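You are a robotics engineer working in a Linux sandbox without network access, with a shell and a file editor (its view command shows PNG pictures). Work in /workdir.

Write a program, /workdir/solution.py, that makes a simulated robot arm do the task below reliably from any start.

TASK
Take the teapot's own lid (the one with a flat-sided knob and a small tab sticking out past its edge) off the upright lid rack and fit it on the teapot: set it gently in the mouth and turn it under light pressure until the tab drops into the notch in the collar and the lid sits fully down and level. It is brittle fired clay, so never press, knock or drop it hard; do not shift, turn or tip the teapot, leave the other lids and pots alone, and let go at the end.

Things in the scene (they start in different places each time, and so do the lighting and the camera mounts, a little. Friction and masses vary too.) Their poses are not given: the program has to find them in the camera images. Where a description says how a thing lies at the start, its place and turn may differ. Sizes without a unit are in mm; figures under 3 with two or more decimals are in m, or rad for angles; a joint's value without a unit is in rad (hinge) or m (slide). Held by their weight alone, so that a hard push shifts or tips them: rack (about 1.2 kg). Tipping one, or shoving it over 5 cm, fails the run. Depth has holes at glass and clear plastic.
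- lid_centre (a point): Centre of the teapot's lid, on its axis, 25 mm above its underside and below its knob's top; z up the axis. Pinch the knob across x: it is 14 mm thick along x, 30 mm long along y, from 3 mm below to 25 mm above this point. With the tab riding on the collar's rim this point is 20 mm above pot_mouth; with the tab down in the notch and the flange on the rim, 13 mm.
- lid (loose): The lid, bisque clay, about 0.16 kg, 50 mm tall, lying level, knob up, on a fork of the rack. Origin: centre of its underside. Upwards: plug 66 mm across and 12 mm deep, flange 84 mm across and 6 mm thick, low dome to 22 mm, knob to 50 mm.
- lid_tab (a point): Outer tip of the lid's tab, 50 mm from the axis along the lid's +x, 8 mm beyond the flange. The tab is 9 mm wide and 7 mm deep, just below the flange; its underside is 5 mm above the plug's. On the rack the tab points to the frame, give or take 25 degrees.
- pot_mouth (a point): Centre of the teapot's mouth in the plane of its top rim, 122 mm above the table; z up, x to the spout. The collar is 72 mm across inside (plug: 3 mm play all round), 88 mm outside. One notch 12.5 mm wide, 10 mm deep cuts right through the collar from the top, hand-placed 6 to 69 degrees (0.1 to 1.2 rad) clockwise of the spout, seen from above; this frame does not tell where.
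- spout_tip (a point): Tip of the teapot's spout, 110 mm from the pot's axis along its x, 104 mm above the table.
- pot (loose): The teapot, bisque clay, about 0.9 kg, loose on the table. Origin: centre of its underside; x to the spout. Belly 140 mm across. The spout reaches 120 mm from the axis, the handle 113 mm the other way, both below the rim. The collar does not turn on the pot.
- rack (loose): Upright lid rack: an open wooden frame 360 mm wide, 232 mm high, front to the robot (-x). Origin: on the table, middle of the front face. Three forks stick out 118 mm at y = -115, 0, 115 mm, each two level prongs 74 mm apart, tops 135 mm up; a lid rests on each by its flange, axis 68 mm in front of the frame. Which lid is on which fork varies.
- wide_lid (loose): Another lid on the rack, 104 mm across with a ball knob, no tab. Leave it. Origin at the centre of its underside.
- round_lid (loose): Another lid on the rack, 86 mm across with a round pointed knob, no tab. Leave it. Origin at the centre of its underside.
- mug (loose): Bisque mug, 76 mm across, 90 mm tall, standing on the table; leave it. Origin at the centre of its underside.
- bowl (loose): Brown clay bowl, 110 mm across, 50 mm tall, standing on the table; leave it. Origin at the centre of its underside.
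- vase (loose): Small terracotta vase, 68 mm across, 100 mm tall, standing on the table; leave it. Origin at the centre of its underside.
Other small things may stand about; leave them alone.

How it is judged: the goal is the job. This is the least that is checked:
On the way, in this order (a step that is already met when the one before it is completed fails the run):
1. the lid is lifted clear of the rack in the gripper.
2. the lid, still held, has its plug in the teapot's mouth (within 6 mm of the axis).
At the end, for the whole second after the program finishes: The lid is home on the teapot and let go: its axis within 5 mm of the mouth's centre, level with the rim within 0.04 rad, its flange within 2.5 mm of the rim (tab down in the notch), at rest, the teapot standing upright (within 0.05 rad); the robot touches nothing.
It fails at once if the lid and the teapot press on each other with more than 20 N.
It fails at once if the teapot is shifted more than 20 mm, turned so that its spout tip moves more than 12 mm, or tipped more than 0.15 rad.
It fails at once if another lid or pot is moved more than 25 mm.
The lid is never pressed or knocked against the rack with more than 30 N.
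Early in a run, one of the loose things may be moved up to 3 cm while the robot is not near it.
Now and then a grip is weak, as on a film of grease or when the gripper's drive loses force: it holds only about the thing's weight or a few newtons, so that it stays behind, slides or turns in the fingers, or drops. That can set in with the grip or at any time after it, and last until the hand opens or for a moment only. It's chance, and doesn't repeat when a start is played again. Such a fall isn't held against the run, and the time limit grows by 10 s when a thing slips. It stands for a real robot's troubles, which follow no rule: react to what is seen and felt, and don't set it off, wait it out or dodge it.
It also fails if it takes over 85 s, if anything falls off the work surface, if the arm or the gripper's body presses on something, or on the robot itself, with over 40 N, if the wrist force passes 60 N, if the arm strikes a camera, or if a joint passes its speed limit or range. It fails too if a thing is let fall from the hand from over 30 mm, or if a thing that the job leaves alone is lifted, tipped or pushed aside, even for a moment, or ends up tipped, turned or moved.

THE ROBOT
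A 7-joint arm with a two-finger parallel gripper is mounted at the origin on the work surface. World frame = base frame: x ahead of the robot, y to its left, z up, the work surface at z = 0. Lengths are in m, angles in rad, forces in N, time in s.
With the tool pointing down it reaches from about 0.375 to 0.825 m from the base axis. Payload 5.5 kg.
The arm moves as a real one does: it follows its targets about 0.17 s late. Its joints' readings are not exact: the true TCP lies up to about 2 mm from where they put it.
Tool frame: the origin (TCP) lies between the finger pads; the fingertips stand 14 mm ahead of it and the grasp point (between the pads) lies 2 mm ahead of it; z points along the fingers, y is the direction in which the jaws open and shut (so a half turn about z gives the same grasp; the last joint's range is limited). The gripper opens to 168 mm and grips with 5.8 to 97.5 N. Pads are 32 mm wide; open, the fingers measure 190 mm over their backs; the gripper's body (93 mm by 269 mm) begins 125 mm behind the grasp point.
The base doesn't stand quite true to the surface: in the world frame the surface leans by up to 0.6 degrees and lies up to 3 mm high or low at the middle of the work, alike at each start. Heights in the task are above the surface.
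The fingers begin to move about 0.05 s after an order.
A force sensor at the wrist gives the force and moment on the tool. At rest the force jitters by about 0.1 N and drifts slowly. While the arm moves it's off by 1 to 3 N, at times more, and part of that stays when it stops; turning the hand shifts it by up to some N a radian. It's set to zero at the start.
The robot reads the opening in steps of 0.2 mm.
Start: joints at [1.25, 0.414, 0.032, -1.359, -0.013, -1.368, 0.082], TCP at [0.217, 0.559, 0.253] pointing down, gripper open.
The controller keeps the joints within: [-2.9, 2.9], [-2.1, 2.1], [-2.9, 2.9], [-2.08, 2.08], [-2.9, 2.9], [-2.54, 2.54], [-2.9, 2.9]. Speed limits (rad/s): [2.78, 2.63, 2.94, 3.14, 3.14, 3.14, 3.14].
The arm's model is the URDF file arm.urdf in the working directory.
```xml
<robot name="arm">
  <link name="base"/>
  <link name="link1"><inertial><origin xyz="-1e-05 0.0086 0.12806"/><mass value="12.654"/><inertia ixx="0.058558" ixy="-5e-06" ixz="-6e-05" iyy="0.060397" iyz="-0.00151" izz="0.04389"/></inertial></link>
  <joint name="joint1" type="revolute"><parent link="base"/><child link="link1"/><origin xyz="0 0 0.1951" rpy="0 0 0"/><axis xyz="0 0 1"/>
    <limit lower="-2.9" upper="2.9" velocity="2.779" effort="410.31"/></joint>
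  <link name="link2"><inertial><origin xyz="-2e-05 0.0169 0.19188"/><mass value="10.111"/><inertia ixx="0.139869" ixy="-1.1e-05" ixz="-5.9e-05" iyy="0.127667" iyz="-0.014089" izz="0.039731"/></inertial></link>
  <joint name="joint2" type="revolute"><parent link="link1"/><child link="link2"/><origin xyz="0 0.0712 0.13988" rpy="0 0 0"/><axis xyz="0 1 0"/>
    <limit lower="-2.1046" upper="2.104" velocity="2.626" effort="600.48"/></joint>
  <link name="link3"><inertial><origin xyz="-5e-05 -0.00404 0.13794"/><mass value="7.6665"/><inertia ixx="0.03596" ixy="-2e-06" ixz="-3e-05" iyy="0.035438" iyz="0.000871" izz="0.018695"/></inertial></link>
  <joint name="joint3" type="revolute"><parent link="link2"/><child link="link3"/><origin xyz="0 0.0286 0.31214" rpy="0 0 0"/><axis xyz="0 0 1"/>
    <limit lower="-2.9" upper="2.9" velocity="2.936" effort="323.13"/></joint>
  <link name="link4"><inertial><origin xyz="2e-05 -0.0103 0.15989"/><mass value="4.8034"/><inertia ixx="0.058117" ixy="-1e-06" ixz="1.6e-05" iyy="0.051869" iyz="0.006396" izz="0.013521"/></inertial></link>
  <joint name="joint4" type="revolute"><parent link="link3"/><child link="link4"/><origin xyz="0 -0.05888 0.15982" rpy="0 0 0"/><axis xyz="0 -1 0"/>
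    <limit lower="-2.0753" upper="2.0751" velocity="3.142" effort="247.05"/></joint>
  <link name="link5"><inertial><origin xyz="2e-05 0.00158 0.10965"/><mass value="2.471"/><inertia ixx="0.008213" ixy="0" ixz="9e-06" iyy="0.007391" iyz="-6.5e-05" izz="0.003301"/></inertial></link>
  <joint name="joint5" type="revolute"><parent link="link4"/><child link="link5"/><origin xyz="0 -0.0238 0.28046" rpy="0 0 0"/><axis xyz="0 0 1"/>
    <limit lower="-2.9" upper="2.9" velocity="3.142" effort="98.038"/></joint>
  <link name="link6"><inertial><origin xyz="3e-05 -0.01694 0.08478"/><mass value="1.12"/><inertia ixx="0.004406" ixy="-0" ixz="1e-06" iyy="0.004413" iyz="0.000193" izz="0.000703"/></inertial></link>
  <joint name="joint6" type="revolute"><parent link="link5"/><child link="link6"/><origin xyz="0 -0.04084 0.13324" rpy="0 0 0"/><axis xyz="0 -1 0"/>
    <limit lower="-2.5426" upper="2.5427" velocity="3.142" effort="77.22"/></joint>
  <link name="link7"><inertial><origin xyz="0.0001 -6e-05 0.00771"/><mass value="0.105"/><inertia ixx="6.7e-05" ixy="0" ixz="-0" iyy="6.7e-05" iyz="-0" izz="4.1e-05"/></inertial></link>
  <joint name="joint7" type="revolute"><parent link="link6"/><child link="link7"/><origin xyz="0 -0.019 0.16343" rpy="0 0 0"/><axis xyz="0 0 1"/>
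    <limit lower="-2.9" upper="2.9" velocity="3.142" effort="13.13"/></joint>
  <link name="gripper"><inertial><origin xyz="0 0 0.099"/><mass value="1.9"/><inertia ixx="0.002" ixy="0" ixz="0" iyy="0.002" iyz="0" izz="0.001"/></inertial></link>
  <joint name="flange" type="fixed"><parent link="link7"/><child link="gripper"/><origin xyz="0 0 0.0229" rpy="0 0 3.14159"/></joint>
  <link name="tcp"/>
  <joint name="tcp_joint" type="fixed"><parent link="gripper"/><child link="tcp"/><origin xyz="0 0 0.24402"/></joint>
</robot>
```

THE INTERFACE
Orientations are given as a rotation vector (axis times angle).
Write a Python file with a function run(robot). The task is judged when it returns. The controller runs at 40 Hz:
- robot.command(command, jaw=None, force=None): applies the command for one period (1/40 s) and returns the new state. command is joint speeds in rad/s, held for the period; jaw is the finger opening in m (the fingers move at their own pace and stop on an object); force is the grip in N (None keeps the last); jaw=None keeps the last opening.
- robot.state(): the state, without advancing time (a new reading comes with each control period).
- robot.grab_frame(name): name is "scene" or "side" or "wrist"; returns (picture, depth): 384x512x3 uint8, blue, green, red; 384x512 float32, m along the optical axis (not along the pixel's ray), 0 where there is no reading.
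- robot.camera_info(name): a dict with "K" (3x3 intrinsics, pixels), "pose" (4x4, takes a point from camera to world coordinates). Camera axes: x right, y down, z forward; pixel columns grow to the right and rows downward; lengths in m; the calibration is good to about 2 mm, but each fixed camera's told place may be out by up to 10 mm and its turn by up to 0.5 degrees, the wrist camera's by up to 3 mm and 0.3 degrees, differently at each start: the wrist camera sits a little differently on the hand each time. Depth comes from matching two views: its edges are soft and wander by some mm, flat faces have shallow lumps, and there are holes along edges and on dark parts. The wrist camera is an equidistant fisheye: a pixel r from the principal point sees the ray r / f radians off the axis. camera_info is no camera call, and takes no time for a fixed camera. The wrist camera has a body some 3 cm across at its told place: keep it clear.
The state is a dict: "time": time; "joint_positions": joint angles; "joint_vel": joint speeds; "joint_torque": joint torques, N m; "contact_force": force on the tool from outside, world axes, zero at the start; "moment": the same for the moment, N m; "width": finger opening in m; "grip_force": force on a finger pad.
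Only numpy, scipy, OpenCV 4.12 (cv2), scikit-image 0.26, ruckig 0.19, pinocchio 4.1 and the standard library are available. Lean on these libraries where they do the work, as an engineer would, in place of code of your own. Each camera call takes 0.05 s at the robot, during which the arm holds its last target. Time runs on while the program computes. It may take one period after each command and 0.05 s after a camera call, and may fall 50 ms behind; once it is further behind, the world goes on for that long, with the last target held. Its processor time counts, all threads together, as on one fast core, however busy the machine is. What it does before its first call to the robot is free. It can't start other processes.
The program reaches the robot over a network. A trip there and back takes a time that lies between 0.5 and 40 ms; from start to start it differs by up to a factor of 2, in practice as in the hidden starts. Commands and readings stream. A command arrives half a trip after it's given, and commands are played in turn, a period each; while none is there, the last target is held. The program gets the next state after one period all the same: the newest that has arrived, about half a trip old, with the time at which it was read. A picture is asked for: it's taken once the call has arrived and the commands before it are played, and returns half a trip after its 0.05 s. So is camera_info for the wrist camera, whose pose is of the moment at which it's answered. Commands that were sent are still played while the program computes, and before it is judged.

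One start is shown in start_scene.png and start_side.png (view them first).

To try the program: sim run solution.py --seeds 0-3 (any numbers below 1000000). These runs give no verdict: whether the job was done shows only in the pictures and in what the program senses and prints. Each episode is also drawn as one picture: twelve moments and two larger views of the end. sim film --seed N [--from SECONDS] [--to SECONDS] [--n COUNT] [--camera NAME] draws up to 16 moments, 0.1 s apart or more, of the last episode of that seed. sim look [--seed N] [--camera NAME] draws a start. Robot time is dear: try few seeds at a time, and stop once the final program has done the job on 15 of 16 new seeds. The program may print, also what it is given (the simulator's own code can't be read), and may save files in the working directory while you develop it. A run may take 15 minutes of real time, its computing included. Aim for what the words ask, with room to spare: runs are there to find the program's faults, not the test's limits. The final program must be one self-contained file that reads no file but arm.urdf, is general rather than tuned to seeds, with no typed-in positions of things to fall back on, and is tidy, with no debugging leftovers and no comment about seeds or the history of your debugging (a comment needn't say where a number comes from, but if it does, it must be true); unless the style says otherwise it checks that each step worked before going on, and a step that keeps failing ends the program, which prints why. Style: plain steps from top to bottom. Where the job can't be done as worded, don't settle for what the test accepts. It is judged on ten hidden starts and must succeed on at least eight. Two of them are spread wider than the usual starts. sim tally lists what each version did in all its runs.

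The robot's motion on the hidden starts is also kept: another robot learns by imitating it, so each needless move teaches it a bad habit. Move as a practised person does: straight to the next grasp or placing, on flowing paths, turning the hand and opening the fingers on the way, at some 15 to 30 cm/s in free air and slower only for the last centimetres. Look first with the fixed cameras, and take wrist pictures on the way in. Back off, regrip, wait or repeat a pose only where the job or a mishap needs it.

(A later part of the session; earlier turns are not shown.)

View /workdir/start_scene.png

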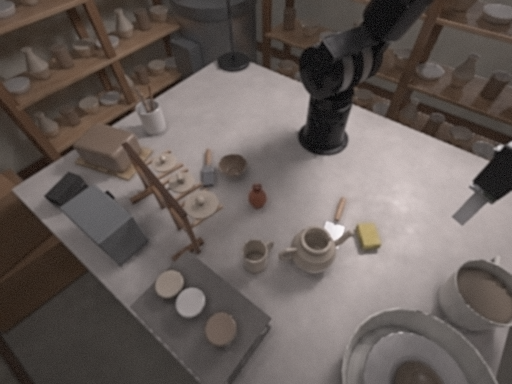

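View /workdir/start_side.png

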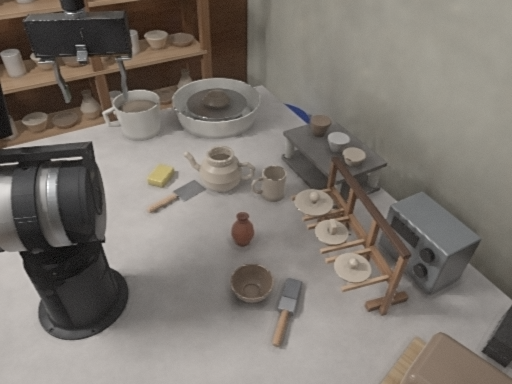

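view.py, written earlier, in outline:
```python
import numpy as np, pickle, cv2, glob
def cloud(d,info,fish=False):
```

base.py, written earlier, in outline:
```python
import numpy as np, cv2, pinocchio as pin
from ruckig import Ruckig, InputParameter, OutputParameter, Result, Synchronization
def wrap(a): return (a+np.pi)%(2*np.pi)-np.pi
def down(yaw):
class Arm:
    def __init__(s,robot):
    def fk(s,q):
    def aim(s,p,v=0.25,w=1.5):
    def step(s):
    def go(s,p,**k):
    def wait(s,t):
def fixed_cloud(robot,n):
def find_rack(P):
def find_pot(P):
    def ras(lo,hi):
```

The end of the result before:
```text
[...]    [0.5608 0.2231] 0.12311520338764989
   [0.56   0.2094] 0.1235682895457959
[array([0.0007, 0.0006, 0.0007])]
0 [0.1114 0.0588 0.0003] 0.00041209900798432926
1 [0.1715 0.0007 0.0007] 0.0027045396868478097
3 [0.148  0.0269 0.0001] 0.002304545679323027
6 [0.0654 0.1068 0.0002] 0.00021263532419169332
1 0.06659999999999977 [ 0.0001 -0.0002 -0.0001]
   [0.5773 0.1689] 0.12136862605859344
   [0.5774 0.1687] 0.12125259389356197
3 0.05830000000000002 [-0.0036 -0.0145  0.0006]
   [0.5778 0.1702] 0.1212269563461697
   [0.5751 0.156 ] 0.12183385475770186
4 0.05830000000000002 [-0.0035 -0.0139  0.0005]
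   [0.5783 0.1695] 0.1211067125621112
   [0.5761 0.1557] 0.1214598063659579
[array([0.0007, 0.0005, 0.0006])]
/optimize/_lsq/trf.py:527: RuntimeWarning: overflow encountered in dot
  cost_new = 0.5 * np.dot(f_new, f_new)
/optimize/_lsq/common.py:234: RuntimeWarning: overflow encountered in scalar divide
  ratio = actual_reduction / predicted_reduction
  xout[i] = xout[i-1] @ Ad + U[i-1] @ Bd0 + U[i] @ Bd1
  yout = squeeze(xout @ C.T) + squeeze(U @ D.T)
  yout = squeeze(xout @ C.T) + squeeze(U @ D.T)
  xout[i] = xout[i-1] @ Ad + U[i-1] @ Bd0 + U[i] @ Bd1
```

```bash
cd /workdir; cat > t6.py <<'E'
import pickle,glob,sys
from view import *
from base import *
from scipy.optimize import least_squares
np.set_printoptions(precision=4,suppress=True,linewidth=160)
m=pin.buildModelFromUrdf('arm.urdf');dd=m.createData();f=m.getFrameId('tcp')
def fk(q):pin.framesForwardKinematics(m,dd,q);return dd.oMf[f].homogeneous.copy()
RR=[];LL=[]
for k,fn in enumerate(sorted(glob.glob('data/ex1*'))):
    pics,log,rk,ry,pot=pickle.load(open(fn,'rb'))
    C=np.linalg.inv(fk(pics[0][5]['joint_positions']))@pics[0][2]['pose']
    (im,d),info=pics[1][1:3];P=cloud(d,dict(K=info['K'],pose=C),True)
    ok=(d>0)&(cv2.morphologyEx(d,cv2.MORPH_GRADIENT,np.ones((3,3)))<0.01)
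    if k==0:
      for z in np.arange(0.02,-0.14,-0.01):
        mm=ok&(abs(P[...,2]-z)<0.003)&(P[...,1]<0)&(abs(P[...,0])<0.05)
        if mm.sum():print(round(z,3),np.percentile(P[mm][:,:2],[1,99],axis=0).T.ravel())
    for i in(1,2):
        (im,d),info=pics[i][1:3];P=cloud(d,info,True)
        r=np.hypot(*(P[...,:2]-pot).transpose(2,0,1));mm=(d>0)&(r<0.06)&(P[...,2]>0.115)&(P[...,2]<0.135)
        p=P[mm];c=least_squares(lambda c:np.hypot(*(p[:,:2]-c).T)-0.04,pot).x
        r=np.hypot(*(P[...,:2]-c).transpose(2,0,1));z=np.median(P[mm&(abs(r-0.04)<0.002)][:,2])
        mm=(d>0)&(r<0.075)&(r>0.042);print([round(1000*np.median(r[mm&(abs(P[...,2]-z+h)<0.001)]),1) for h in np.arange(0.02,0.08,0.005)])
    (im,d),info=pics[5][1:3];P=cloud(d,info,True)
    print(P[10:270,190:320,2].max())
E
python3 t6.py | sed 's/np.float64//g'
```

```text
0.0 [ 0.0009  0.0153 -0.0336 -0.0274]
-0.01 [-0.0073  0.0153 -0.0337 -0.0266]
-0.02 [-0.0092  0.0152 -0.0343 -0.0267]
-0.03 [-0.0113  0.0156 -0.0347 -0.0273]
-0.04 [-0.0109  0.0158 -0.0356 -0.0305]
-0.05 [-0.0126  0.0157 -0.0378 -0.0308]
-0.06 [-0.013   0.0158 -0.0412 -0.0326]
-0.07 [-0.0099  0.0159 -0.0428 -0.0349]
-0.08 [-0.0042  0.0154 -0.0429 -0.0346]
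-0.09 [ 0.002   0.0156 -0.0422 -0.0335]
-0.1 [ 0.0065  0.0158 -0.0415 -0.0325]
-0.11 [ 0.0119  0.0161 -0.0364 -0.0314]
-0.12 [ 0.0167  0.0244 -0.0329 -0.0306]
-0.13 [ 0.0224  0.0274 -0.071  -0.0301]
[(46.9), (48.8), (53.0), (57.4), (60.1), (61.7), (63.4), (65.4), (66.4), (67.4), (68.1), (70.0)]
[(47.1), (48.5), (52.4), (57.1), (60.0), (61.8), (63.3), (65.1), (66.8), (67.3), (68.4), (69.5)]
0.5239281112927645
[(46.4), (48.6), (53.1), (57.6), (60.3), (62.4), (64.0), (66.0), (67.0), (67.9), (69.3), (69.7)]
[(47.3), (48.0), (52.6), (57.2), (60.1), (62.0), (63.7), (65.4), (66.9), (67.7), (68.7), (69.9)]
0.5239747434193921
[(47.2), (48.9), (53.0), (57.5), (60.3), (62.2), (63.4), (65.5), (66.6), (68.1), (67.8), (70.0)]
[(47.0), (48.3), (52.7), (57.4), (60.4), (62.2), (63.8), (65.4), (67.0), (68.4), (69.3), (69.8)]
0.5239237169446107
```

```bash
cd /workdir; cat base.py > ex2.py; cat >> ex2.py <<'E'
import pickle,os
from scipy.optimize import least_squares
def run(robot):
    a=Arm(robot);pics=[]
    info=robot.camera_info('wrist');K=info['K'];C=np.linalg.inv(a.fk(a.q))@info['pose']
    v,u=np.mgrid[:290,:512];x=(u-K[0,2])/K[0,0];y=(v-K[1,2])/K[1,1];r=np.hypot(x,y);s=np.tan(r)/r;rays=np.stack([x*s,y*s,np.ones_like(x)],-1).astype(np.float32)
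    def pic(tag):
        s0=robot.state();f=robot.grab_frame('wrist');s1=robot.state()
        w=np.clip(1-0.05/(s1['time']-s0['time']),0,1);T=a.fk((1-w)*s0['joint_positions']+w*s1['joint_positions'])
        pics.append((tag,f,T,K,C,s1));W=T@C;d=f[1][:290]
        return ((rays*d[...,None])[d>0])@W[:3,:3].T+W[:3,3]
    P=np.vstack([fixed_cloud(robot,n) for n in('scene','side')]);P=P[np.hypot(*(P[:,:2]-a.fk(a.q)[:2,3]).T)>0.15]
    rk,ry,_=find_rack(P);pot,_=find_pot(P)
    a.jaw=0.04;a.force=20
    def over(xy,z,yaw): return [xy[0]-0.075*np.cos(yaw),xy[1]-0.075*np.sin(yaw),z,yaw]
    a.go(over(pot,0.29,1.2));P=pic('pot')
    p=P[(np.hypot(*(P[:,:2]-pot).T)<0.07)&(P[:,2]>0.116)&(P[:,2]<0.135)];c=least_squares(lambda c:np.hypot(*(p[:,:2]-c).T)-0.04,pot,loss='soft_l1',f_scale=0.004).x
    r=np.hypot(*(P[:,:2]-c).T);p=P[(abs(r-0.04)<0.003)&(abs(P[:,2]-0.12)<0.016)];zr=np.median(p[:,2]);an=np.arctan2(*(p[:,:2]-c).T[::-1])
    A=np.radians(np.arange(360));w=abs(wrap(an[None]-A[:,None]))<0.15;notch=A[((w@p[:,2])/np.maximum(w.sum(1),1)+(w.sum(1)<5)).argmin()];pot=c
    n=np.array([np.cos(ry),np.sin(ry)]);t=np.array([-n[1],n[0]]);c=rk-0.068*n;y=ry+np.pi/2
    a.go(over(c,0.30,y));P=pic('rack')
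    def knob(P,c,rad):
        p=P[(np.hypot(*(P[:,:2]-c).T)<rad)&(P[:,2]>0.16)&(P[:,2]<0.185)];p=p[p[:,2]>np.percentile(p[:,2],80)-0.006]
        m=p.mean(0);_,s,V=np.linalg.svd(p[:,:2]-m[:2],full_matrices=False);return s[0]/s[1],m[:2],np.median(p[:,2]),np.arctan(V[1,1]/V[1,0])
    ks=[knob(P,c+k*0.115*t,0.035) for k in(1,0,-1)];print(ks);_,c,z,ly=max(ks,key=lambda k:k[0])
    y=ly+np.pi/2
    a.go([*c,0.225,y]);P=pic('hover');k=knob(P,c,0.03);print(k);_,c,z,ly=k;y=ly+np.pi/2
    a.go([*c,z-0.009,y],v=0.1);a.wait(0.2);pic('pre');a.jaw=0;a.wait(1.0);pic('grip')
    a.go([*(c-0.01*n),0.30,y]);pic('lift')
    y2=0.4+wrap(notch+np.pi/2-0.4);sg=np.sign(y2-y);print('pot',pot,zr,notch,y,y2)
    if abs(y2-0.4)<2.6:
        y3=y2-sg*0.25
        a.go([*pot,0.30,y3]);a.wait(0.3);pic('ap');
        for h in(0.08,0.05,0.025):
            a.go([*pot,zr+0.041+h,y3]);a.wait(0.3);pic('ap')
        a.go([*pot,zr+0.041+0.005,y3],v=0.05);a.wait(0.4);f0=np.mean([l[2]['contact_force'][2] for l in a.log[-6:]]);i0=len(a.log)
        a.aim([*pot,zr+0.025,y3],v=0.004)
        while not a.step() and a.st['contact_force'][2]-f0<1.0:pass
        p=list(a.inp.current_position);a.aim(p,v=0.004);a.wait(0.8);pic('touch')
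        a.aim([*p[:3],y2+sg*0.1],w=0.12)
        while not a.step() and a.st['contact_force'][2]-f0>0.5:pass
        p=list(a.inp.current_position);a.aim(p,v=0.004);a.wait(0.5)
        a.aim([*pot,zr+0.02,p[3]],v=0.005)
        while not a.step() and a.st['contact_force'][2]-f0<3.0:pass
        p=list(a.inp.current_position);a.aim(p,v=0.004);a.wait(0.5);pic('home');a.jaw=0.04;a.wait(0.4)
        for l in a.log[i0::3]:
            T=a.fk(l[2]['joint_positions']);print('%.2f zc %.1f z %.2f yc %.3f y %.3f'%(l[2]['time'],1000*(l[0][2]-zr),1000*(T[2,3]-zr),l[0][3]-y2,wrap(np.arctan2(T[1,0],T[0,0])-y2)),l[2]['contact_force'].round(1),l[2]['moment'].round(3),l[2]['width'])
        a.go([*pot,p[2]+0.06,p[3]]);pic('end')
    pickle.dump((pics,a.log,rk,ry,pot),open('data/ex2_%.3f.pkl'%pot[0],'wb'))
E
sim run ex2.py --seeds 0-1
```

```text
seed 0: ran (25.92 s, 0.17 s of it while the program computed)
  peaks (forces smoothed over 0.04 s; joint_speed as a share of its limit): {'wrist_N': 4.0, 'joint_speed': 0.37}
  printed:
    [(np.float64(1.0555879110011384), array([ 0.57380042, -0.05454531]), np.float64(0.16915670221797807), np.float64(-0.03936565186934603)), (np.float64(2.1554211664234773), array([ 0.53698623, -0.15834222]), np.float64(0.1785598459975477), np.float64(-0.2447531423209968)), (np.float64(1.1387145660710805), array([ 0.50435938, -0.26348484]), np.float64(0.17672322427851336), np.float64(-0.3827138862310807))]
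    (np.float64(1.4683822453382245), array([ 0.53810244, -0.15587168]), np.float64(0.17816771531347686), np.float64(-0.18839579106655105))
    pot [0.48888455 0.30119285] 0.12638598341533308 4.642575810304916 1.3824005357283455 -0.0698131700797745
    15.10 zc 46.0 z 46.50 yc 0.250 y 0.250 [ 0.9 -0.6 -1.5] [-0.021 -0.031 -0.01 ] 0.01394
    15.18 zc 45.7 z 46.45 yc 0.250 y 0.250 [ 0.8 -0.7 -1.4] [-0.036 -0.028 -0.001] 0.01394
    15.25 zc 45.4 z 46.41 yc 0.250 y 0.250 [ 0.9 -0.7 -1.5] [-0.025 -0.028 -0.015] 0.01394
    15.32 zc 45.1 z 46.28 yc 0.250 y 0.250 [ 0.8 -0.7 -1.6] [-0.027 -0.029 -0.017] 0.01394
    15.40 zc 44.8 z 46.14 yc 0.250 y 0.250 [ 0.8 -0.8 -1.5] [-0.039 -0.03  -0.016] 0.01394
    15.47 zc 44.5 z 45.97 yc 0.250 y 0.250 [ 0.8 -0.8 -1.6] [-0.026 -0.025 -0.004] 0.01394
    15.55 zc 44.2 z 45.76 yc 0.250 y 0.250 [ 0.8 -1.  -1.6] [-0.026 -0.014 -0.012] 0.01394
    15.62 zc 43.9 z 45.36 yc 0.250 y 0.250 [ 1.2 -0.6 -1.5] [-0.023 -0.033 -0.007] 0.01394
    15.70 zc 43.6 z 44.92 yc 0.250 y 0.250 [ 1.  -0.6 -1.5] [-0.02  -0.04  -0.009] 0.01394
    15.78 zc 43.3 z 44.50 yc 0.250 y 0.250 [ 1.  -0.6 -1.7] [-0.024 -0.037 -0.006] 0.01394
    15.85 zc 43.0 z 44.15 yc 0.250 y 0.250 [ 0.9 -0.6 -1.5] [-0.02  -0.033 -0.007] 0.01394
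    15.93 zc 42.7 z 43.87 yc 0.250 y 0.250 [ 0.9 -0.5 -1.8] [-0.007 -0.026 -0.004] 0.01394
    16.00 zc 42.4 z 43.58 yc 0.250 y 0.250 [ 0.9 -0.5 -1.5] [-0.024 -0.036 -0.012] 0.01394
    16.07 zc 42.1 z 43.30 yc 0.250 y 0.250 [ 0.9 -0.6 -1.5] [-0.023 -0.039 -0.012] 0.01394
    16.15 zc 41.8 z 43.00 yc 0.250 y 0.250 [ 0.9 -0.6 -1.6] [-0.025 -0.022 -0.015] 0.01394
    16.23 zc 41.5 z 42.70 yc 0.250 y 0.250 [ 0.9 -0.6 -1.6] [-0.023 -0.034 -0.009] 0.01394
    16.30 zc 41.2 z 42.40 yc 0.250 y 0.251 [ 0.9 -0.8 -1.6] [-0.027 -0.04  -0.007] 0.01394
    16.38 zc 40.9 z 42.10 yc 0.250 y 0.251 [ 0.6 -0.8 -1.5] [-0.018 -0.02  -0.004] 0.01394
    16.45 zc 40.6 z 41.79 yc 0.250 y 0.250 [ 0.7 -0.7 -1.6] [-0.023 -0.035 -0.001] 0.01394
    16.52 zc 40.3 z 41.51 yc 0.250 y 0.251 [ 0.9 -0.5 -1.5] [-0.024 -0.044 -0.009] 0.01394
    16.60 zc 40.0 z 41.20 yc 0.250 y 0.251 [ 0.9 -0.7 -1.5] [-0.025 -0.031 -0.005] 0.01394
    16.68 zc 39.7 z 40.90 yc 0.250 y 0.251 [ 0.8 -0.5 -1.5] [-0.027 -0.024 -0.007] 0.01394
    16.75 zc 39.4 z 40.61 yc 0.250 y 0.250 [ 0.7 -0.5 -1.6] [-0.026 -0.031 -0.008] 0.01394
    16.82 zc 39.1 z 40.30 yc 0.250 y 0.250 [ 0.9 -0.6 -1.5] [-0.029 -0.035 -0.004] 0.01394
    16.90 zc 38.8 z 39.99 yc 0.250 y 0.250 [ 1.1 -0.6 -1.5] [-0.032 -0.032 -0.009] 0.01394
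    16.98 zc 38.5 z 39.69 yc 0.250 y 0.250 [ 0.8 -0.8 -1.6] [-0.027 -0.029 -0.007] 0.01394
    17.05 zc 38.2 z 39.38 yc 0.250 y 0.251 [ 1.  -0.8 -1.4] [-0.025 -0.034 -0.004] 0.01394
    17.12 zc 37.9 z 39.08 yc 0.250 y 0.250 [ 0.9 -0.7 -1.2] [-0.022 -0.026 -0.011] 0.01394
    17.20 zc 37.6 z 38.78 yc 0.250 y 0.250 [ 1.  -0.8 -1.6] [-0.029 -0.036 -0.004] 0.01394
    17.27 zc 37.3 z 38.49 yc 0.250 y 0.250 [ 0.9 -0.7 -1.6] [-0.018 -0.036 -0.006] 0.01394
    17.35 zc 37.0 z 38.17 yc 0.250 y 0.250 [ 0.9 -0.8 -1.7] [-0.026 -0.024 -0.012] 0.01394
    17.43 zc 36.7 z 37.88 yc 0.250 y 0.250 [ 0.8 -0.8 -1.7] [-0.034 -0.032 -0.011] 0.01394
    17.50 zc 36.4 z 37.57 yc 0.250 y 0.250 [ 0.8 -0.9 -1.6] [-0.031 -0.03  -0.011] 0.01394
    17.57 zc 36.1 z 37.27 yc 0.250 y 0.250 [ 0.7 -0.8 -1.8] [-0.035 -0.034 -0.018] 0.01394
    17.65 zc 35.8 z 36.99 yc 0.250 y 0.250 [ 0.8 -0.8 -1.9] [-0.036 -0.018 -0.003] 0.01394
    17.73 zc 35.5 z 36.67 yc 0.250 y 0.250 [ 0.6 -0.7 -1.8] [-0.03 -0.02  0.  ] 0.01394
    17.80 zc 35.3 z 36.46 yc 0.250 y 0.250 [ 0.5 -0.2  1.9] [-0.034  0.045 -0.019] 0.01394
    17.88 zc 35.4 z 36.32 yc 0.250 y 0.250 [ 0.8 -0.7  2. ] [-0.215 -0.07  -0.011] 0.01394
    17.95 zc 35.4 z 36.17 yc 0.250 y 0.250 [ 0.8 -0.6  2.1] [-0.202 -0.076 -0.006] 0.01394
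    18.02 zc 35.4 z 36.07 yc 0.250 y 0.250 [ 0.9 -0.6  2.2] [-0.159 -0.081 -0.008] 0.01394
    18.10 zc 35.4 z 36.04 yc 0.250 y 0.250 [ 0.9 -0.6  2.1] [-0.139 -0.071 -0.005] 0.01394
    18.18 zc 35.4 z 35.99 yc 0.250 y 0.250 [ 1.  -0.5  2. ] [-0.111 -0.081  0.006] 0.01394
    18.25 zc 35.4 z 35.96 yc 0.250 y 0.250 [ 0.9 -0.5  2.2] [-0.095 -0.081 -0.006] 0.01394
    18.32 zc 35.4 z 35.96 yc 0.250 y 0.250 [ 1.  -0.4  2.2] [-0.081 -0.077  0.004] 0.01394
    18.40 zc 35.4 z 35.94 yc 0.250 y 0.250 [ 1.  -0.3  2.1] [-0.053 -0.086 -0.006] 0.01394
    18.48 zc 35.4 z 35.93 yc 0.250 y 0.250 [ 1.  -0.3  2.1] [-0.041 -0.079  0.003] 0.01394
    18.55 zc 35.4 z 35.93 yc 0.250 y 0.250 [ 1.  -0.2  2.1] [-0.023 -0.079  0.003] 0.01394
    18.69 zc 35.4 z 35.92 yc 0.248 y 0.250 [ 0.9 -0.2  2.1] [-0.003 -0.069 -0.008] 0.01394
    18.77 zc 35.4 z 35.92 yc 0.240 y 0.249 [ 1.1 -0.2  1.9] [-0.013 -0.12   0.008] 0.01394
    18.84 zc 35.4 z 35.89 yc 0.231 y 0.246 [ 1.2 -0.3  1.2] [-0.071 -0.192  0.01 ] 0.01394
    18.92 zc 35.4 z 35.88 yc 0.222 y 0.240 [ 1.6 -0.6  1.2] [-0.091 -0.209  0.018] 0.01394
    18.99 zc 35.4 z 35.84 yc 0.213 y 0.232 [ 1.5 -0.9  1. ] [-0.108 -0.22   0.02 ] 0.01394
    19.07 zc 35.4 z 35.85 yc 0.204 y 0.224 [ 1.3 -0.8  1. ] [-0.107 -0.211  0.007] 0.01394
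    19.14 zc 35.4 z 35.86 yc 0.195 y 0.215 [ 1.3 -0.7  1.1] [-0.103 -0.203  0.02 ] 0.01394
    19.22 zc 35.4 z 35.84 yc 0.186 y 0.206 [ 1.3 -0.4  1.2] [-0.091 -0.196  0.013] 0.01394
    19.29 zc 35.4 z 35.86 yc 0.177 y 0.197 [ 1.2 -0.7  0.8] [-0.088 -0.203  0.013] 0.01394
    19.37 zc 35.4 z 35.85 yc 0.168 y 0.189 [ 1.2 -0.8  0.5] [-0.101 -0.19   0.006] 0.01394
    19.44 zc 35.4 z 35.85 yc 0.159 y 0.180 [ 1.3 -0.5  0.6] [-0.097 -0.184  0.025] 0.01394
    19.52 zc 35.4 z 35.85 yc 0.150 y 0.171 [ 1.4 -0.7  0.9] [-0.101 -0.185  0.012] 0.01394
    19.59 zc 35.4 z 35.86 yc 0.141 y 0.162 [ 1.5 -0.4  0.6] [-0.087 -0.179  0.008] 0.01394
    19.67 zc 35.4 z 35.84 yc 0.132 y 0.153 [ 1.3 -0.4  0.5] [-0.087 -0.171  0.011] 0.01394
    19.74 zc 35.4 z 35.84 yc 0.123 y 0.144 [ 1.1 -0.7  0.7] [-0.088 -0.162  0.01 ] 0.01394
    19.82 zc 35.4 z 35.86 yc 0.114 y 0.135 [ 1.2 -0.9  0.6] [-0.093 -0.169  0.001] 0.01394
    19.89 zc 35.4 z 35.84 yc 0.105 y 0.126 [ 1.1 -0.8  0.4] [-0.085 -0.158  0.004] 0.01394
    19.97 zc 35.4 z 35.86 yc 0.096 y 0.117 [ 1.3 -1.   0.5] [-0.084 -0.144  0.009] 0.01394
    20.04 zc 35.4 z 35.84 yc 0.087 y 0.107 [ 1.1 -0.8  0.3] [-0.087 -0.147  0.001] 0.01394
    20.12 zc 35.4 z 35.87 yc 0.078 y 0.098 [ 1.3 -0.8  0.2] [-0.088 -0.151  0.   ] 0.01394
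    20.19 zc 35.4 z 35.85 yc 0.069 y 0.089 [ 1.3 -0.8  0.3] [-0.084 -0.139  0.004] 0.01394
    20.27 zc 35.4 z 35.85 yc 0.060 y 0.081 [ 1.3 -1.  -0.1] [-0.091 -0.138 -0.   ] 0.01394
    20.34 zc 35.4 z 35.85 yc 0.051 y 0.072 [ 1.3 -1.  -0.1] [-0.085 -0.119  0.009] 0.01394
    20.42 zc 35.4 z 35.84 yc 0.042 y 0.063 [ 1.3 -0.9 -0.2] [-0.08  -0.127 -0.003] 0.01394
    20.49 zc 35.4 z 35.85 yc 0.033 y 0.053 [ 1.1 -0.9 -0.5] [-0.077 -0.113 -0.003] 0.01394
    20.57 zc 35.4 z 35.85 yc 0.024 y 0.045 [ 1.3 -0.9 -0.6] [-0.069 -0.105 -0.   ] 0.01394
    20.64 zc 35.4 z 35.84 yc 0.015 y 0.036 [ 1.3 -1.1 -0.8] [-0.063 -0.092 -0.013] 0.01394
    20.72 zc 35.4 z 35.83 yc 0.006 y 0.027 [ 1.1 -0.9 -1.2] [-0.053 -0.077  0.008] 0.01394
    20.79 zc 35.4 z 35.84 yc -0.001 y 0.018 [ 1.  -1.  -1.1] [-0.039 -0.061 -0.013] 0.01394
    20.87 zc 35.4 z 35.84 yc 0.000 y 0.009 [ 1.  -0.9 -1.3] [-0.034 -0.034 -0.022] 0.01394
    20.94 zc 35.4 z 35.84 yc 0.005 y 0.004 [ 0.8 -1.1 -1.6] [-0.036 -0.045 -0.02 ] 0.01394
    21.02 zc 35.4 z 35.85 yc 0.006 y 0.004 [ 0.8 -0.9 -1.4] [-0.042 -0.039 -0.013] 0.01394
    21.09 zc 35.4 z 35.84 yc 0.006 y 0.004 [ 0.9 -0.9 -1.5] [-0.031 -0.033 -0.016] 0.01394
    21.17 zc 35.4 z 35.83 yc 0.006 y 0.004 [ 0.9 -0.9 -1.5] [-0.035 -0.034 -0.017] 0.01394
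    21.24 zc 35.4 z 35.83 yc 0.006 y 0.004 [ 0.9 -0.9 -1.4] [-0.045 -0.043 -0.009] 0.01394
    21.32 zc 35.1 z 35.82 yc 0.006 y 0.005 [ 0.8 -0.8 -1.6] [-0.036 -0.034 -0.014] 0.01394
    21.39 zc 34.7 z 35.83 yc 0.006 y 0.005 [ 0.8 -0.9 -1.4] [-0.032 -0.016 -0.011] 0.01394
    21.47 zc 34.3 z 35.84 yc 0.006 y 0.006 [ 1.  -0.8 -1.3] [-0.008 -0.061 -0.007] 0.01394
    21.54 zc 33.9 z 35.56 yc 0.006 y 0.006 [ 0.7 -0.8 -1.1] [-0.056 -0.03  -0.007] 0.01394
    21.62 zc 33.6 z 35.07 yc 0.006 y 0.006 [ 0.6 -0.8 -1.5] [-0.033  0.076 -0.023] 0.01394
    21.69 zc 33.2 z 34.57 yc 0.006 y 0.006 [ 0.5 -0.8 -1.5] [-0.029  0.075 -0.024] 0.01394
    21.77 zc 32.8 z 34.11 yc 0.006 y 0.006 [ 0.7 -0.6 -1.4] [-0.035  0.072 -0.018] 0.01394
    21.84 zc 32.4 z 33.72 yc 0.006 y 0.006 [ 0.8 -0.7 -1.4] [-0.02   0.072 -0.027] 0.01394
    21.92 zc 32.1 z 33.36 yc 0.006 y 0.006 [ 0.6 -0.8 -1.2] [-0.029  0.074 -0.03 ] 0.01394
    21.99 zc 31.7 z 33.03 yc 0.006 y 0.006 [ 0.6 -0.9 -1.3] [-0.028  0.067 -0.024] 0.01394
    22.07 zc 31.3 z 32.68 yc 0.006 y 0.006 [ 0.6 -0.9 -1.2] [-0.031  0.089 -0.016] 0.01394
    22.14 zc 30.9 z 32.31 yc 0.006 y 0.006 [ 0.7 -0.8 -1.4] [-0.024  0.078 -0.028] 0.01394
    22.22 zc 30.6 z 31.94 yc 0.006 y 0.006 [ 0.6 -0.9 -1.4] [-0.028  0.086 -0.024] 0.01394
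    22.29 zc 30.2 z 31.55 yc 0.006 y 0.006 [ 0.5 -0.8 -1.5] [-0.02   0.092 -0.02 ] 0.01394
    22.37 zc 29.8 z 31.17 yc 0.006 y 0.006 [ 0.5 -0.5 -1.4] [-0.03   0.089 -0.016] 0.01394
    22.44 zc 29.4 z 30.80 yc 0.006 y 0.006 [ 0.5 -0.7 -1.5] [-0.024  0.085 -0.023] 0.01394
    22.52 zc 29.1 z 30.40 yc 0.006 y 0.006 [ 0.5 -0.6 -1.4] [-0.029  0.084 -0.03 ] 0.01394
    22.59 zc 28.7 z 30.04 yc 0.006 y 0.006 [ 0.5 -0.9 -1.3] [-0.021  0.089 -0.031] 0.01394
    22.67 zc 28.3 z 29.67 yc 0.006 y 0.006 [ 0.5 -1.  -1.4] [-0.04   0.087 -0.037] 0.01394
    22.74 zc 27.9 z 29.27 yc 0.006 y 0.006 [ 0.5 -0.9 -1.3] [-0.034  0.091 -0.03 ] 0.01394
    22.82 zc 27.6 z 29.00 yc 0.006 y 0.006 [ 0.7 -1.1  1.9] [-0.147  0.067 -0.004] 0.01394
    22.89 zc 27.7 z 28.79 yc 0.006 y 0.006 [ 1.  -0.6  2.2] [-0.047  0.013  0.017] 0.01394
    22.97 zc 27.7 z 28.54 yc 0.006 y 0.006 [ 0.9 -0.8  2. ] [-0.014 -0.058  0.01 ] 0.01394
    23.04 zc 27.7 z 28.39 yc 0.006 y 0.006 [ 1.1 -0.5  2.2] [ 0.073 -0.078  0.01 ] 0.01394
    23.12 zc 27.7 z 28.35 yc 0.006 y 0.006 [ 1.2 -0.3  2.2] [ 0.115 -0.081 -0.002] 0.01394
    23.19 zc 27.7 z 28.35 yc 0.006 y 0.006 [ 1.2 -0.2  2.2] [ 0.159 -0.105 -0.005] 0.01394
    23.27 zc 27.7 z 28.30 yc 0.006 y 0.006 [ 1.3 -0.3  2.1] [ 0.142 -0.115 -0.018] 0.01394
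    23.40 zc 27.7 z 28.25 yc 0.006 y 0.006 [ 1.3 -0.2  2.2] [ 0.152 -0.124 -0.014] 0.01394
    23.48 zc 27.7 z 28.15 yc 0.006 y 0.006 [ 1.  -0.9  0.2] [-0.017 -0.042 -0.018] 0.02132
    23.55 zc 27.7 z 28.03 yc 0.006 y 0.006 [ 1.  -0.9  0.2] [-0.04  -0.028 -0.016] 0.034645
    23.62 zc 27.7 z 27.99 yc 0.006 y 0.006 [ 1.  -1.   0.1] [-0.037 -0.035 -0.005] 0.03895
    23.70 zc 27.7 z 28.00 yc 0.006 y 0.006 [ 1.  -1.   0.3] [-0.024 -0.032 -0.01 ] 0.03977
seed 1: ran (25.71 s, 0.16 s of it while the program computed)
  peaks (forces smoothed over 0.04 s; joint_speed as a share of its limit): {'wrist_N': 11.35, 'joint_speed': 0.22}
  printed:
    [(np.float64(1.0749697972132473), array([ 0.59483262, -0.07805699]), np.float64(0.17264057196525054), np.float64(1.1985716922676122)), (np.float64(1.1477752641049073), array([ 0.56063841, -0.18933017]), np.float64(0.16605483750999084), np.float64(-0.5620504009123707)), (np.float64(2.0177438321330503), array([ 0.52569193, -0.29636121]), np.float64(0.17602447594789), np.float64(-0.37111790120546984))]
    (np.float64(1.5708823760550645), array([ 0.5257481 , -0.29649845]), np.float64(0.17566263405554722), np.float64(-0.3328359071299165))
    pot [0.55988172 0.22296428] 0.1231171778995202 5.201081170943102 1.23796041966498 0.48869219055841173
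    15.53 zc 46.0 z 46.52 yc 0.250 y 0.250 [-0.2 -0.1 -1.9] [-0.003  0.005 -0.008] 0.01394
    15.60 zc 45.7 z 46.46 yc 0.250 y 0.250 [-0.3 -0.2 -1.9] [-0.009  0.009 -0.005] 0.01394
    15.68 zc 45.4 z 46.44 yc 0.250 y 0.250 [-0.3 -0.1 -1.9] [-0.012 -0.01  -0.019] 0.01394
    15.75 zc 45.1 z 46.32 yc 0.250 y 0.250 [-0.4  0.1 -2.1] [-0.001 -0.005  0.004] 0.01394
    15.82 zc 44.8 z 46.18 yc 0.250 y 0.250 [-0.3  0.  -2. ] [-0.014  0.004  0.008] 0.01394
    15.90 zc 44.5 z 46.03 yc 0.250 y 0.250 [-0.3 -0.1 -2. ] [-0.013  0.003  0.006] 0.01394
    15.97 zc 44.2 z 45.82 yc 0.250 y 0.250 [-0.4 -0.1 -1.8] [-0.006  0.002  0.004] 0.01394
    16.05 zc 43.9 z 45.43 yc 0.250 y 0.250 [-0.5 -0.2 -1.9] [-0.009 -0.007  0.011] 0.01394
    16.12 zc 43.6 z 44.97 yc 0.250 y 0.250 [-0.5 -0.2 -1.9] [-0.003  0.007 -0.002] 0.01394
    16.20 zc 43.3 z 44.57 yc 0.250 y 0.250 [-0.6 -0.1 -1.8] [-0.001  0.003  0.009] 0.01394
    16.27 zc 43.0 z 44.21 yc 0.250 y 0.250 [-0.3  0.  -1.9] [-0.013 -0.     0.008] 0.01394
    16.35 zc 42.7 z 43.89 yc 0.250 y 0.250 [-0.4 -0.2 -1.8] [-0.012  0.001 -0.004] 0.01394
    16.43 zc 42.4 z 43.63 yc 0.250 y 0.250 [-0.3 -0.2 -1.7] [-0.002 -0.     0.005] 0.01394
    16.50 zc 42.1 z 43.33 yc 0.250 y 0.250 [-0.4 -0.2 -1.9] [-0.011 -0.011  0.007] 0.01394
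    16.57 zc 41.8 z 43.03 yc 0.250 y 0.250 [-0.3 -0.  -1.8] [-0.005  0.004  0.   ] 0.01394
    16.65 zc 41.5 z 42.72 yc 0.250 y 0.250 [-0.3 -0.1 -1.7] [ 0.    -0.009  0.003] 0.01394
    16.73 zc 41.2 z 42.44 yc 0.250 y 0.250 [-0.4  0.  -1.7] [ 0.    -0.003  0.005] 0.01394
    16.80 zc 40.9 z 42.12 yc 0.250 y 0.250 [-0.4 -0.1 -1.8] [-0.004  0.002  0.006] 0.01394
    16.88 zc 40.6 z 41.83 yc 0.250 y 0.250 [-0.4 -0.1 -1.8] [-0.001  0.003 -0.003] 0.01394
    16.95 zc 40.3 z 41.51 yc 0.250 y 0.250 [-0.4 -0.2 -1.7] [-0.004  0.002 -0.008] 0.01394
    17.02 zc 40.0 z 41.21 yc 0.250 y 0.250 [-0.4 -0.1 -1.8] [-0.003 -0.003 -0.004] 0.01394
    17.10 zc 39.7 z 40.92 yc 0.250 y 0.250 [-0.4 -0.  -1.8] [-0.001 -0.001 -0.004] 0.01394
    17.18 zc 39.4 z 40.63 yc 0.250 y 0.250 [-0.3  0.1 -1.9] [ 0.001 -0.001  0.006] 0.01394
    17.25 zc 39.1 z 40.32 yc 0.250 y 0.250 [-0.3 -0.  -1.9] [ 0.002 -0.001  0.004] 0.01394
    17.32 zc 38.8 z 40.01 yc 0.250 y 0.250 [-0.3 -0.1 -2. ] [-0.014  0.003  0.   ] 0.01394
    17.40 zc 38.5 z 39.71 yc 0.250 y 0.250 [-0.3 -0.2 -1.9] [-0.005  0.005  0.011] 0.01394
    17.48 zc 38.2 z 39.41 yc 0.250 y 0.250 [-0.2 -0.  -1.8] [ 0.005 -0.006  0.005] 0.01394
    17.55 zc 37.9 z 39.10 yc 0.250 y 0.250 [-0.2 -0.  -2. ] [-0.002 -0.001  0.004] 0.01394
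    17.62 zc 37.6 z 38.81 yc 0.250 y 0.250 [-0.4  0.  -1.8] [-0.003 -0.009  0.004] 0.01394
    17.70 zc 37.3 z 38.50 yc 0.250 y 0.250 [-0.2  0.1 -2. ] [0.004 0.002 0.004] 0.01394
    17.77 zc 37.0 z 38.23 yc 0.250 y 0.250 [-0.3  0.  -1.8] [-0.008  0.001  0.008] 0.01394
    17.85 zc 36.7 z 37.90 yc 0.250 y 0.250 [-0.1  0.1 -1.7] [0.001 0.001 0.001] 0.01394
    17.93 zc 36.4 z 37.60 yc 0.250 y 0.250 [-0.2  0.1 -1.7] [-0.007 -0.002 -0.002] 0.01394
    18.00 zc 36.1 z 37.30 yc 0.250 y 0.250 [-0.3  0.  -1.7] [ 0.006  0.    -0.   ] 0.01394
    18.07 zc 35.8 z 37.03 yc 0.250 y 0.250 [-0.5  0.3 -0.1] [ 0.014  0.042 -0.009] 0.01394
    18.15 zc 35.8 z 36.86 yc 0.250 y 0.250 [-1.4  0.2  3.5] [-0.067  0.189 -0.022] 0.01394
    18.23 zc 35.8 z 36.78 yc 0.250 y 0.250 [-1.8  0.   5.1] [-0.148  0.266 -0.045] 0.01394
    18.30 zc 35.8 z 36.73 yc 0.250 y 0.250 [-2.   0.2  6. ] [-0.151  0.315 -0.043] 0.01394
    18.38 zc 35.8 z 36.73 yc 0.250 y 0.250 [-2.1  0.1  6.4] [-0.154  0.335 -0.048] 0.01394
    18.45 zc 35.8 z 36.74 yc 0.250 y 0.250 [-2.3  0.2  6.4] [-0.158  0.349 -0.047] 0.01394
    18.52 zc 35.8 z 36.74 yc 0.250 y 0.250 [-2.2  0.2  6.5] [-0.155  0.354 -0.045] 0.01394
    18.60 zc 35.8 z 36.73 yc 0.250 y 0.250 [-2.3  0.2  6.4] [-0.161  0.354 -0.046] 0.01394
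    18.68 zc 35.8 z 36.74 yc 0.250 y 0.250 [-2.2  0.1  6.3] [-0.155  0.354 -0.041] 0.01394
    18.75 zc 35.8 z 36.73 yc 0.250 y 0.250 [-2.2  0.1  6.4] [-0.16   0.355 -0.049] 0.01394
    18.82 zc 35.8 z 36.74 yc 0.250 y 0.250 [-2.2  0.1  6.5] [-0.164  0.353 -0.049] 0.01394
    18.97 zc 35.8 z 36.72 yc 0.250 y 0.250 [-2.2  0.1  6.4] [-0.146  0.348 -0.042] 0.01394
    19.04 zc 35.8 z 36.75 yc 0.246 y 0.250 [-2.2  0.1  6.4] [-0.155  0.353 -0.059] 0.01394
    19.12 zc 35.8 z 36.74 yc 0.237 y 0.248 [-1.8  0.6  6.3] [-0.002  0.201 -0.011] 0.01394
    19.19 zc 35.8 z 36.72 yc 0.228 y 0.244 [-1.5  0.9  6.4] [ 0.115  0.118 -0.003] 0.01394
    19.27 zc 35.8 z 36.74 yc 0.219 y 0.238 [-0.5  1.3  6. ] [ 0.235 -0.12   0.03 ] 0.01394
    19.34 zc 35.8 z 36.75 yc 0.210 y 0.230 [0.2 1.4 5.7] [ 0.23  -0.353  0.065] 0.01394
    19.42 zc 35.8 z 36.75 yc 0.201 y 0.222 [0.8 1.1 5.5] [ 0.151 -0.491  0.057] 0.01394
    19.49 zc 35.8 z 36.74 yc 0.192 y 0.213 [0.8 0.8 5.4] [ 0.107 -0.524  0.069] 0.01394
    19.57 zc 35.8 z 36.74 yc 0.183 y 0.204 [0.8 0.8 5.2] [ 0.097 -0.529  0.066] 0.01394
    19.64 zc 35.8 z 36.74 yc 0.174 y 0.195 [0.5 0.7 5.3] [ 0.084 -0.524  0.069] 0.01394
    19.72 zc 35.8 z 36.74 yc 0.165 y 0.186 [0.5 0.8 5.1] [ 0.094 -0.513  0.061] 0.01394
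    19.79 zc 35.8 z 36.74 yc 0.156 y 0.177 [0.9 0.6 4.8] [ 0.074 -0.5    0.059] 0.01394
    19.87 zc 35.8 z 36.74 yc 0.147 y 0.168 [0.8 0.7 4.6] [ 0.072 -0.493  0.056] 0.01394
    19.94 zc 35.8 z 36.73 yc 0.138 y 0.159 [0.6 0.8 4.5] [ 0.091 -0.484  0.054] 0.01394
    20.02 zc 35.8 z 36.68 yc 0.129 y 0.150 [0.4 1.2 5. ] [ 0.176 -0.426  0.057] 0.01394
    20.09 zc 35.8 z 36.58 yc 0.120 y 0.141 [0.6 1.4 6.3] [ 0.18  -0.545  0.077] 0.01394
    20.17 zc 35.8 z 36.54 yc 0.111 y 0.132 [0.8 1.4 6.5] [ 0.135 -0.592  0.077] 0.01394
    20.24 zc 35.8 z 36.54 yc 0.102 y 0.123 [0.8 1.1 5.9] [ 0.089 -0.584  0.075] 0.01394
    20.32 zc 35.8 z 36.54 yc 0.093 y 0.114 [0.8 0.8 5.1] [ 0.058 -0.551  0.06 ] 0.01394
    20.39 zc 35.8 z 36.52 yc 0.084 y 0.105 [0.9 0.7 4.6] [ 0.043 -0.487  0.052] 0.01394
    20.47 zc 35.8 z 36.48 yc 0.075 y 0.096 [1.  0.6 3.8] [ 0.038 -0.506  0.055] 0.01394
    20.54 zc 35.8 z 36.34 yc 0.066 y 0.087 [0.8 0.5 2.7] [ 0.01  -0.377  0.034] 0.01394
    20.62 zc 35.8 z 36.12 yc 0.057 y 0.078 [-0.5 -0.4 -2.1] [-0.001  0.016 -0.007] 0.01394
    20.69 zc 35.8 z 35.82 yc 0.050 y 0.069 [-0.6 -0.4 -1.7] [-0.009  0.011 -0.011] 0.01394
    20.77 zc 35.8 z 35.72 yc 0.051 y 0.060 [-0.5 -0.3 -1.8] [ 0.003  0.001 -0.011] 0.01394
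    20.84 zc 35.8 z 35.71 yc 0.056 y 0.056 [-0.5 -0.2 -1.7] [-0.002 -0.002 -0.001] 0.01394
    20.92 zc 35.8 z 35.72 yc 0.057 y 0.055 [-0.5 -0.2 -1.9] [-0.004 -0.013  0.004] 0.01394
    20.99 zc 35.8 z 35.71 yc 0.057 y 0.055 [-0.4 -0.2 -1.9] [-0.007 -0.008  0.   ] 0.01394
    21.07 zc 35.8 z 35.70 yc 0.057 y 0.055 [-0.5 -0.1 -1.8] [-0.006  0.005 -0.009] 0.01394
    21.14 zc 35.8 z 35.70 yc 0.057 y 0.055 [-0.5 -0.2 -1.9] [-0.007  0.002  0.006] 0.01394
    21.22 zc 35.5 z 35.69 yc 0.057 y 0.056 [-0.4 -0.2 -1.8] [-0.011 -0.004  0.005] 0.01394
    21.29 zc 35.1 z 35.73 yc 0.057 y 0.056 [-0.3 -0.1 -1.8] [-0.002 -0.     0.   ] 0.01394
    21.37 zc 34.7 z 35.70 yc 0.057 y 0.057 [-0.3 -0.2 -1.9] [ 0.005 -0.01  -0.002] 0.01394
    21.44 zc 34.3 z 35.70 yc 0.057 y 0.057 [-0.5 -0.2 -1.9] [-0.003  0.003 -0.004] 0.01394
    21.52 zc 34.0 z 35.72 yc 0.057 y 0.057 [-0.5 -0.2 -1.8] [-0.002  0.002  0.002] 0.01394
    21.59 zc 33.6 z 35.71 yc 0.057 y 0.057 [-0.4 -0.1 -1.8] [-0.01  -0.002  0.001] 0.01394
    21.67 zc 33.2 z 35.57 yc 0.057 y 0.057 [-0.2 -0.1 -1.6] [ 0.019 -0.026  0.001] 0.01394
    21.74 zc 32.8 z 34.94 yc 0.057 y 0.057 [-0.5 -0.2 -1.8] [ 0.007 -0.005 -0.003] 0.01394
    21.82 zc 32.5 z 34.23 yc 0.057 y 0.057 [-0.3  0.  -1.6] [-0.006 -0.003  0.006] 0.01394
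    21.89 zc 32.1 z 33.64 yc 0.057 y 0.057 [-0.6 -0.2 -1.8] [-0.001 -0.01  -0.004] 0.01394
    21.97 zc 31.7 z 33.17 yc 0.057 y 0.057 [-0.6 -0.1 -1.9] [-0.    -0.005  0.004] 0.01394
    22.04 zc 31.3 z 32.77 yc 0.057 y 0.057 [-0.3 -0.1 -1.9] [-0.009  0.003  0.001] 0.01394
    22.12 zc 31.0 z 32.38 yc 0.057 y 0.057 [-0.3  0.  -1.9] [-0.006  0.001  0.008] 0.01394
    22.19 zc 30.6 z 32.00 yc 0.057 y 0.057 [-0.4 -0.  -1.9] [ 0.001 -0.009  0.003] 0.01394
    22.27 zc 30.2 z 31.62 yc 0.057 y 0.057 [-0.2 -0.1 -1.8] [ 0.    -0.001 -0.006] 0.01394
    22.34 zc 29.8 z 31.25 yc 0.057 y 0.057 [-0.4 -0.1 -1.6] [-0.002 -0.003 -0.006] 0.01394
    22.42 zc 29.5 z 30.85 yc 0.057 y 0.057 [-0.4 -0.1 -1.8] [-0.01  -0.005  0.004] 0.01394
    22.49 zc 29.1 z 30.48 yc 0.057 y 0.057 [-0.4 -0.2 -1.6] [ 0.002 -0.006  0.005] 0.01394
    22.57 zc 28.7 z 30.09 yc 0.057 y 0.057 [-0.6 -0.6  2.5] [-0.053  0.098  0.009] 0.01394
    22.64 zc 28.6 z 30.07 yc 0.057 y 0.057 [-3.  -0.3  9.3] [0.052 0.707 0.013] 0.01394
    22.72 zc 28.7 z 30.09 yc 0.057 y 0.057 [-2.5 -0.1  7.9] [0.085 0.649 0.011] 0.01394
    22.79 zc 28.7 z 30.06 yc 0.057 y 0.057 [-2.3  0.1  9.3] [0.117 0.651 0.005] 0.01394
    22.87 zc 28.7 z 30.06 yc 0.057 y 0.057 [-2.5  0.1 11.3] [ 0.116  0.698 -0.001] 0.01394
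    22.94 zc 28.7 z 30.04 yc 0.057 y 0.057 [-2.5  0.2 11.3] [ 0.111  0.7   -0.002] 0.01394
    23.02 zc 28.7 z 30.06 yc 0.057 y 0.057 [-2.5  0.2 11.3] [ 0.137  0.705 -0.001] 0.01394
    23.15 zc 28.7 z 30.08 yc 0.057 y 0.057 [-2.6  0.1 11.4] [0.118 0.7   0.002] 0.01394
    23.23 zc 28.7 z 29.90 yc 0.057 y 0.057 [0.2 0.  0.7] [ 0.007 -0.05   0.003] 0.017425
    23.30 zc 28.7 z 29.48 yc 0.057 y 0.057 [-0.4  0.   0.3] [-0.007  0.005  0.001] 0.03075
    23.38 zc 28.7 z 29.24 yc 0.057 y 0.057 [-0.5 -0.2  0.2] [-0.009  0.     0.005] 0.03813
    23.45 zc 28.7 z 29.16 yc 0.057 y 0.057 [-0.4 -0.   0.2] [-0.013 -0.011  0.008] 0.039564999999999996
    23.52 zc 28.7 z 29.15 yc 0.057 y 0.057 [-0.4 -0.1  0.2] [-0.013 -0.002  0.002] 0.039975
seed 0 drawn, picture: /workdir/pics/film_9_0.png
seed 1 drawn, picture: /workdir/pics/film_9_1.png
2 run
```

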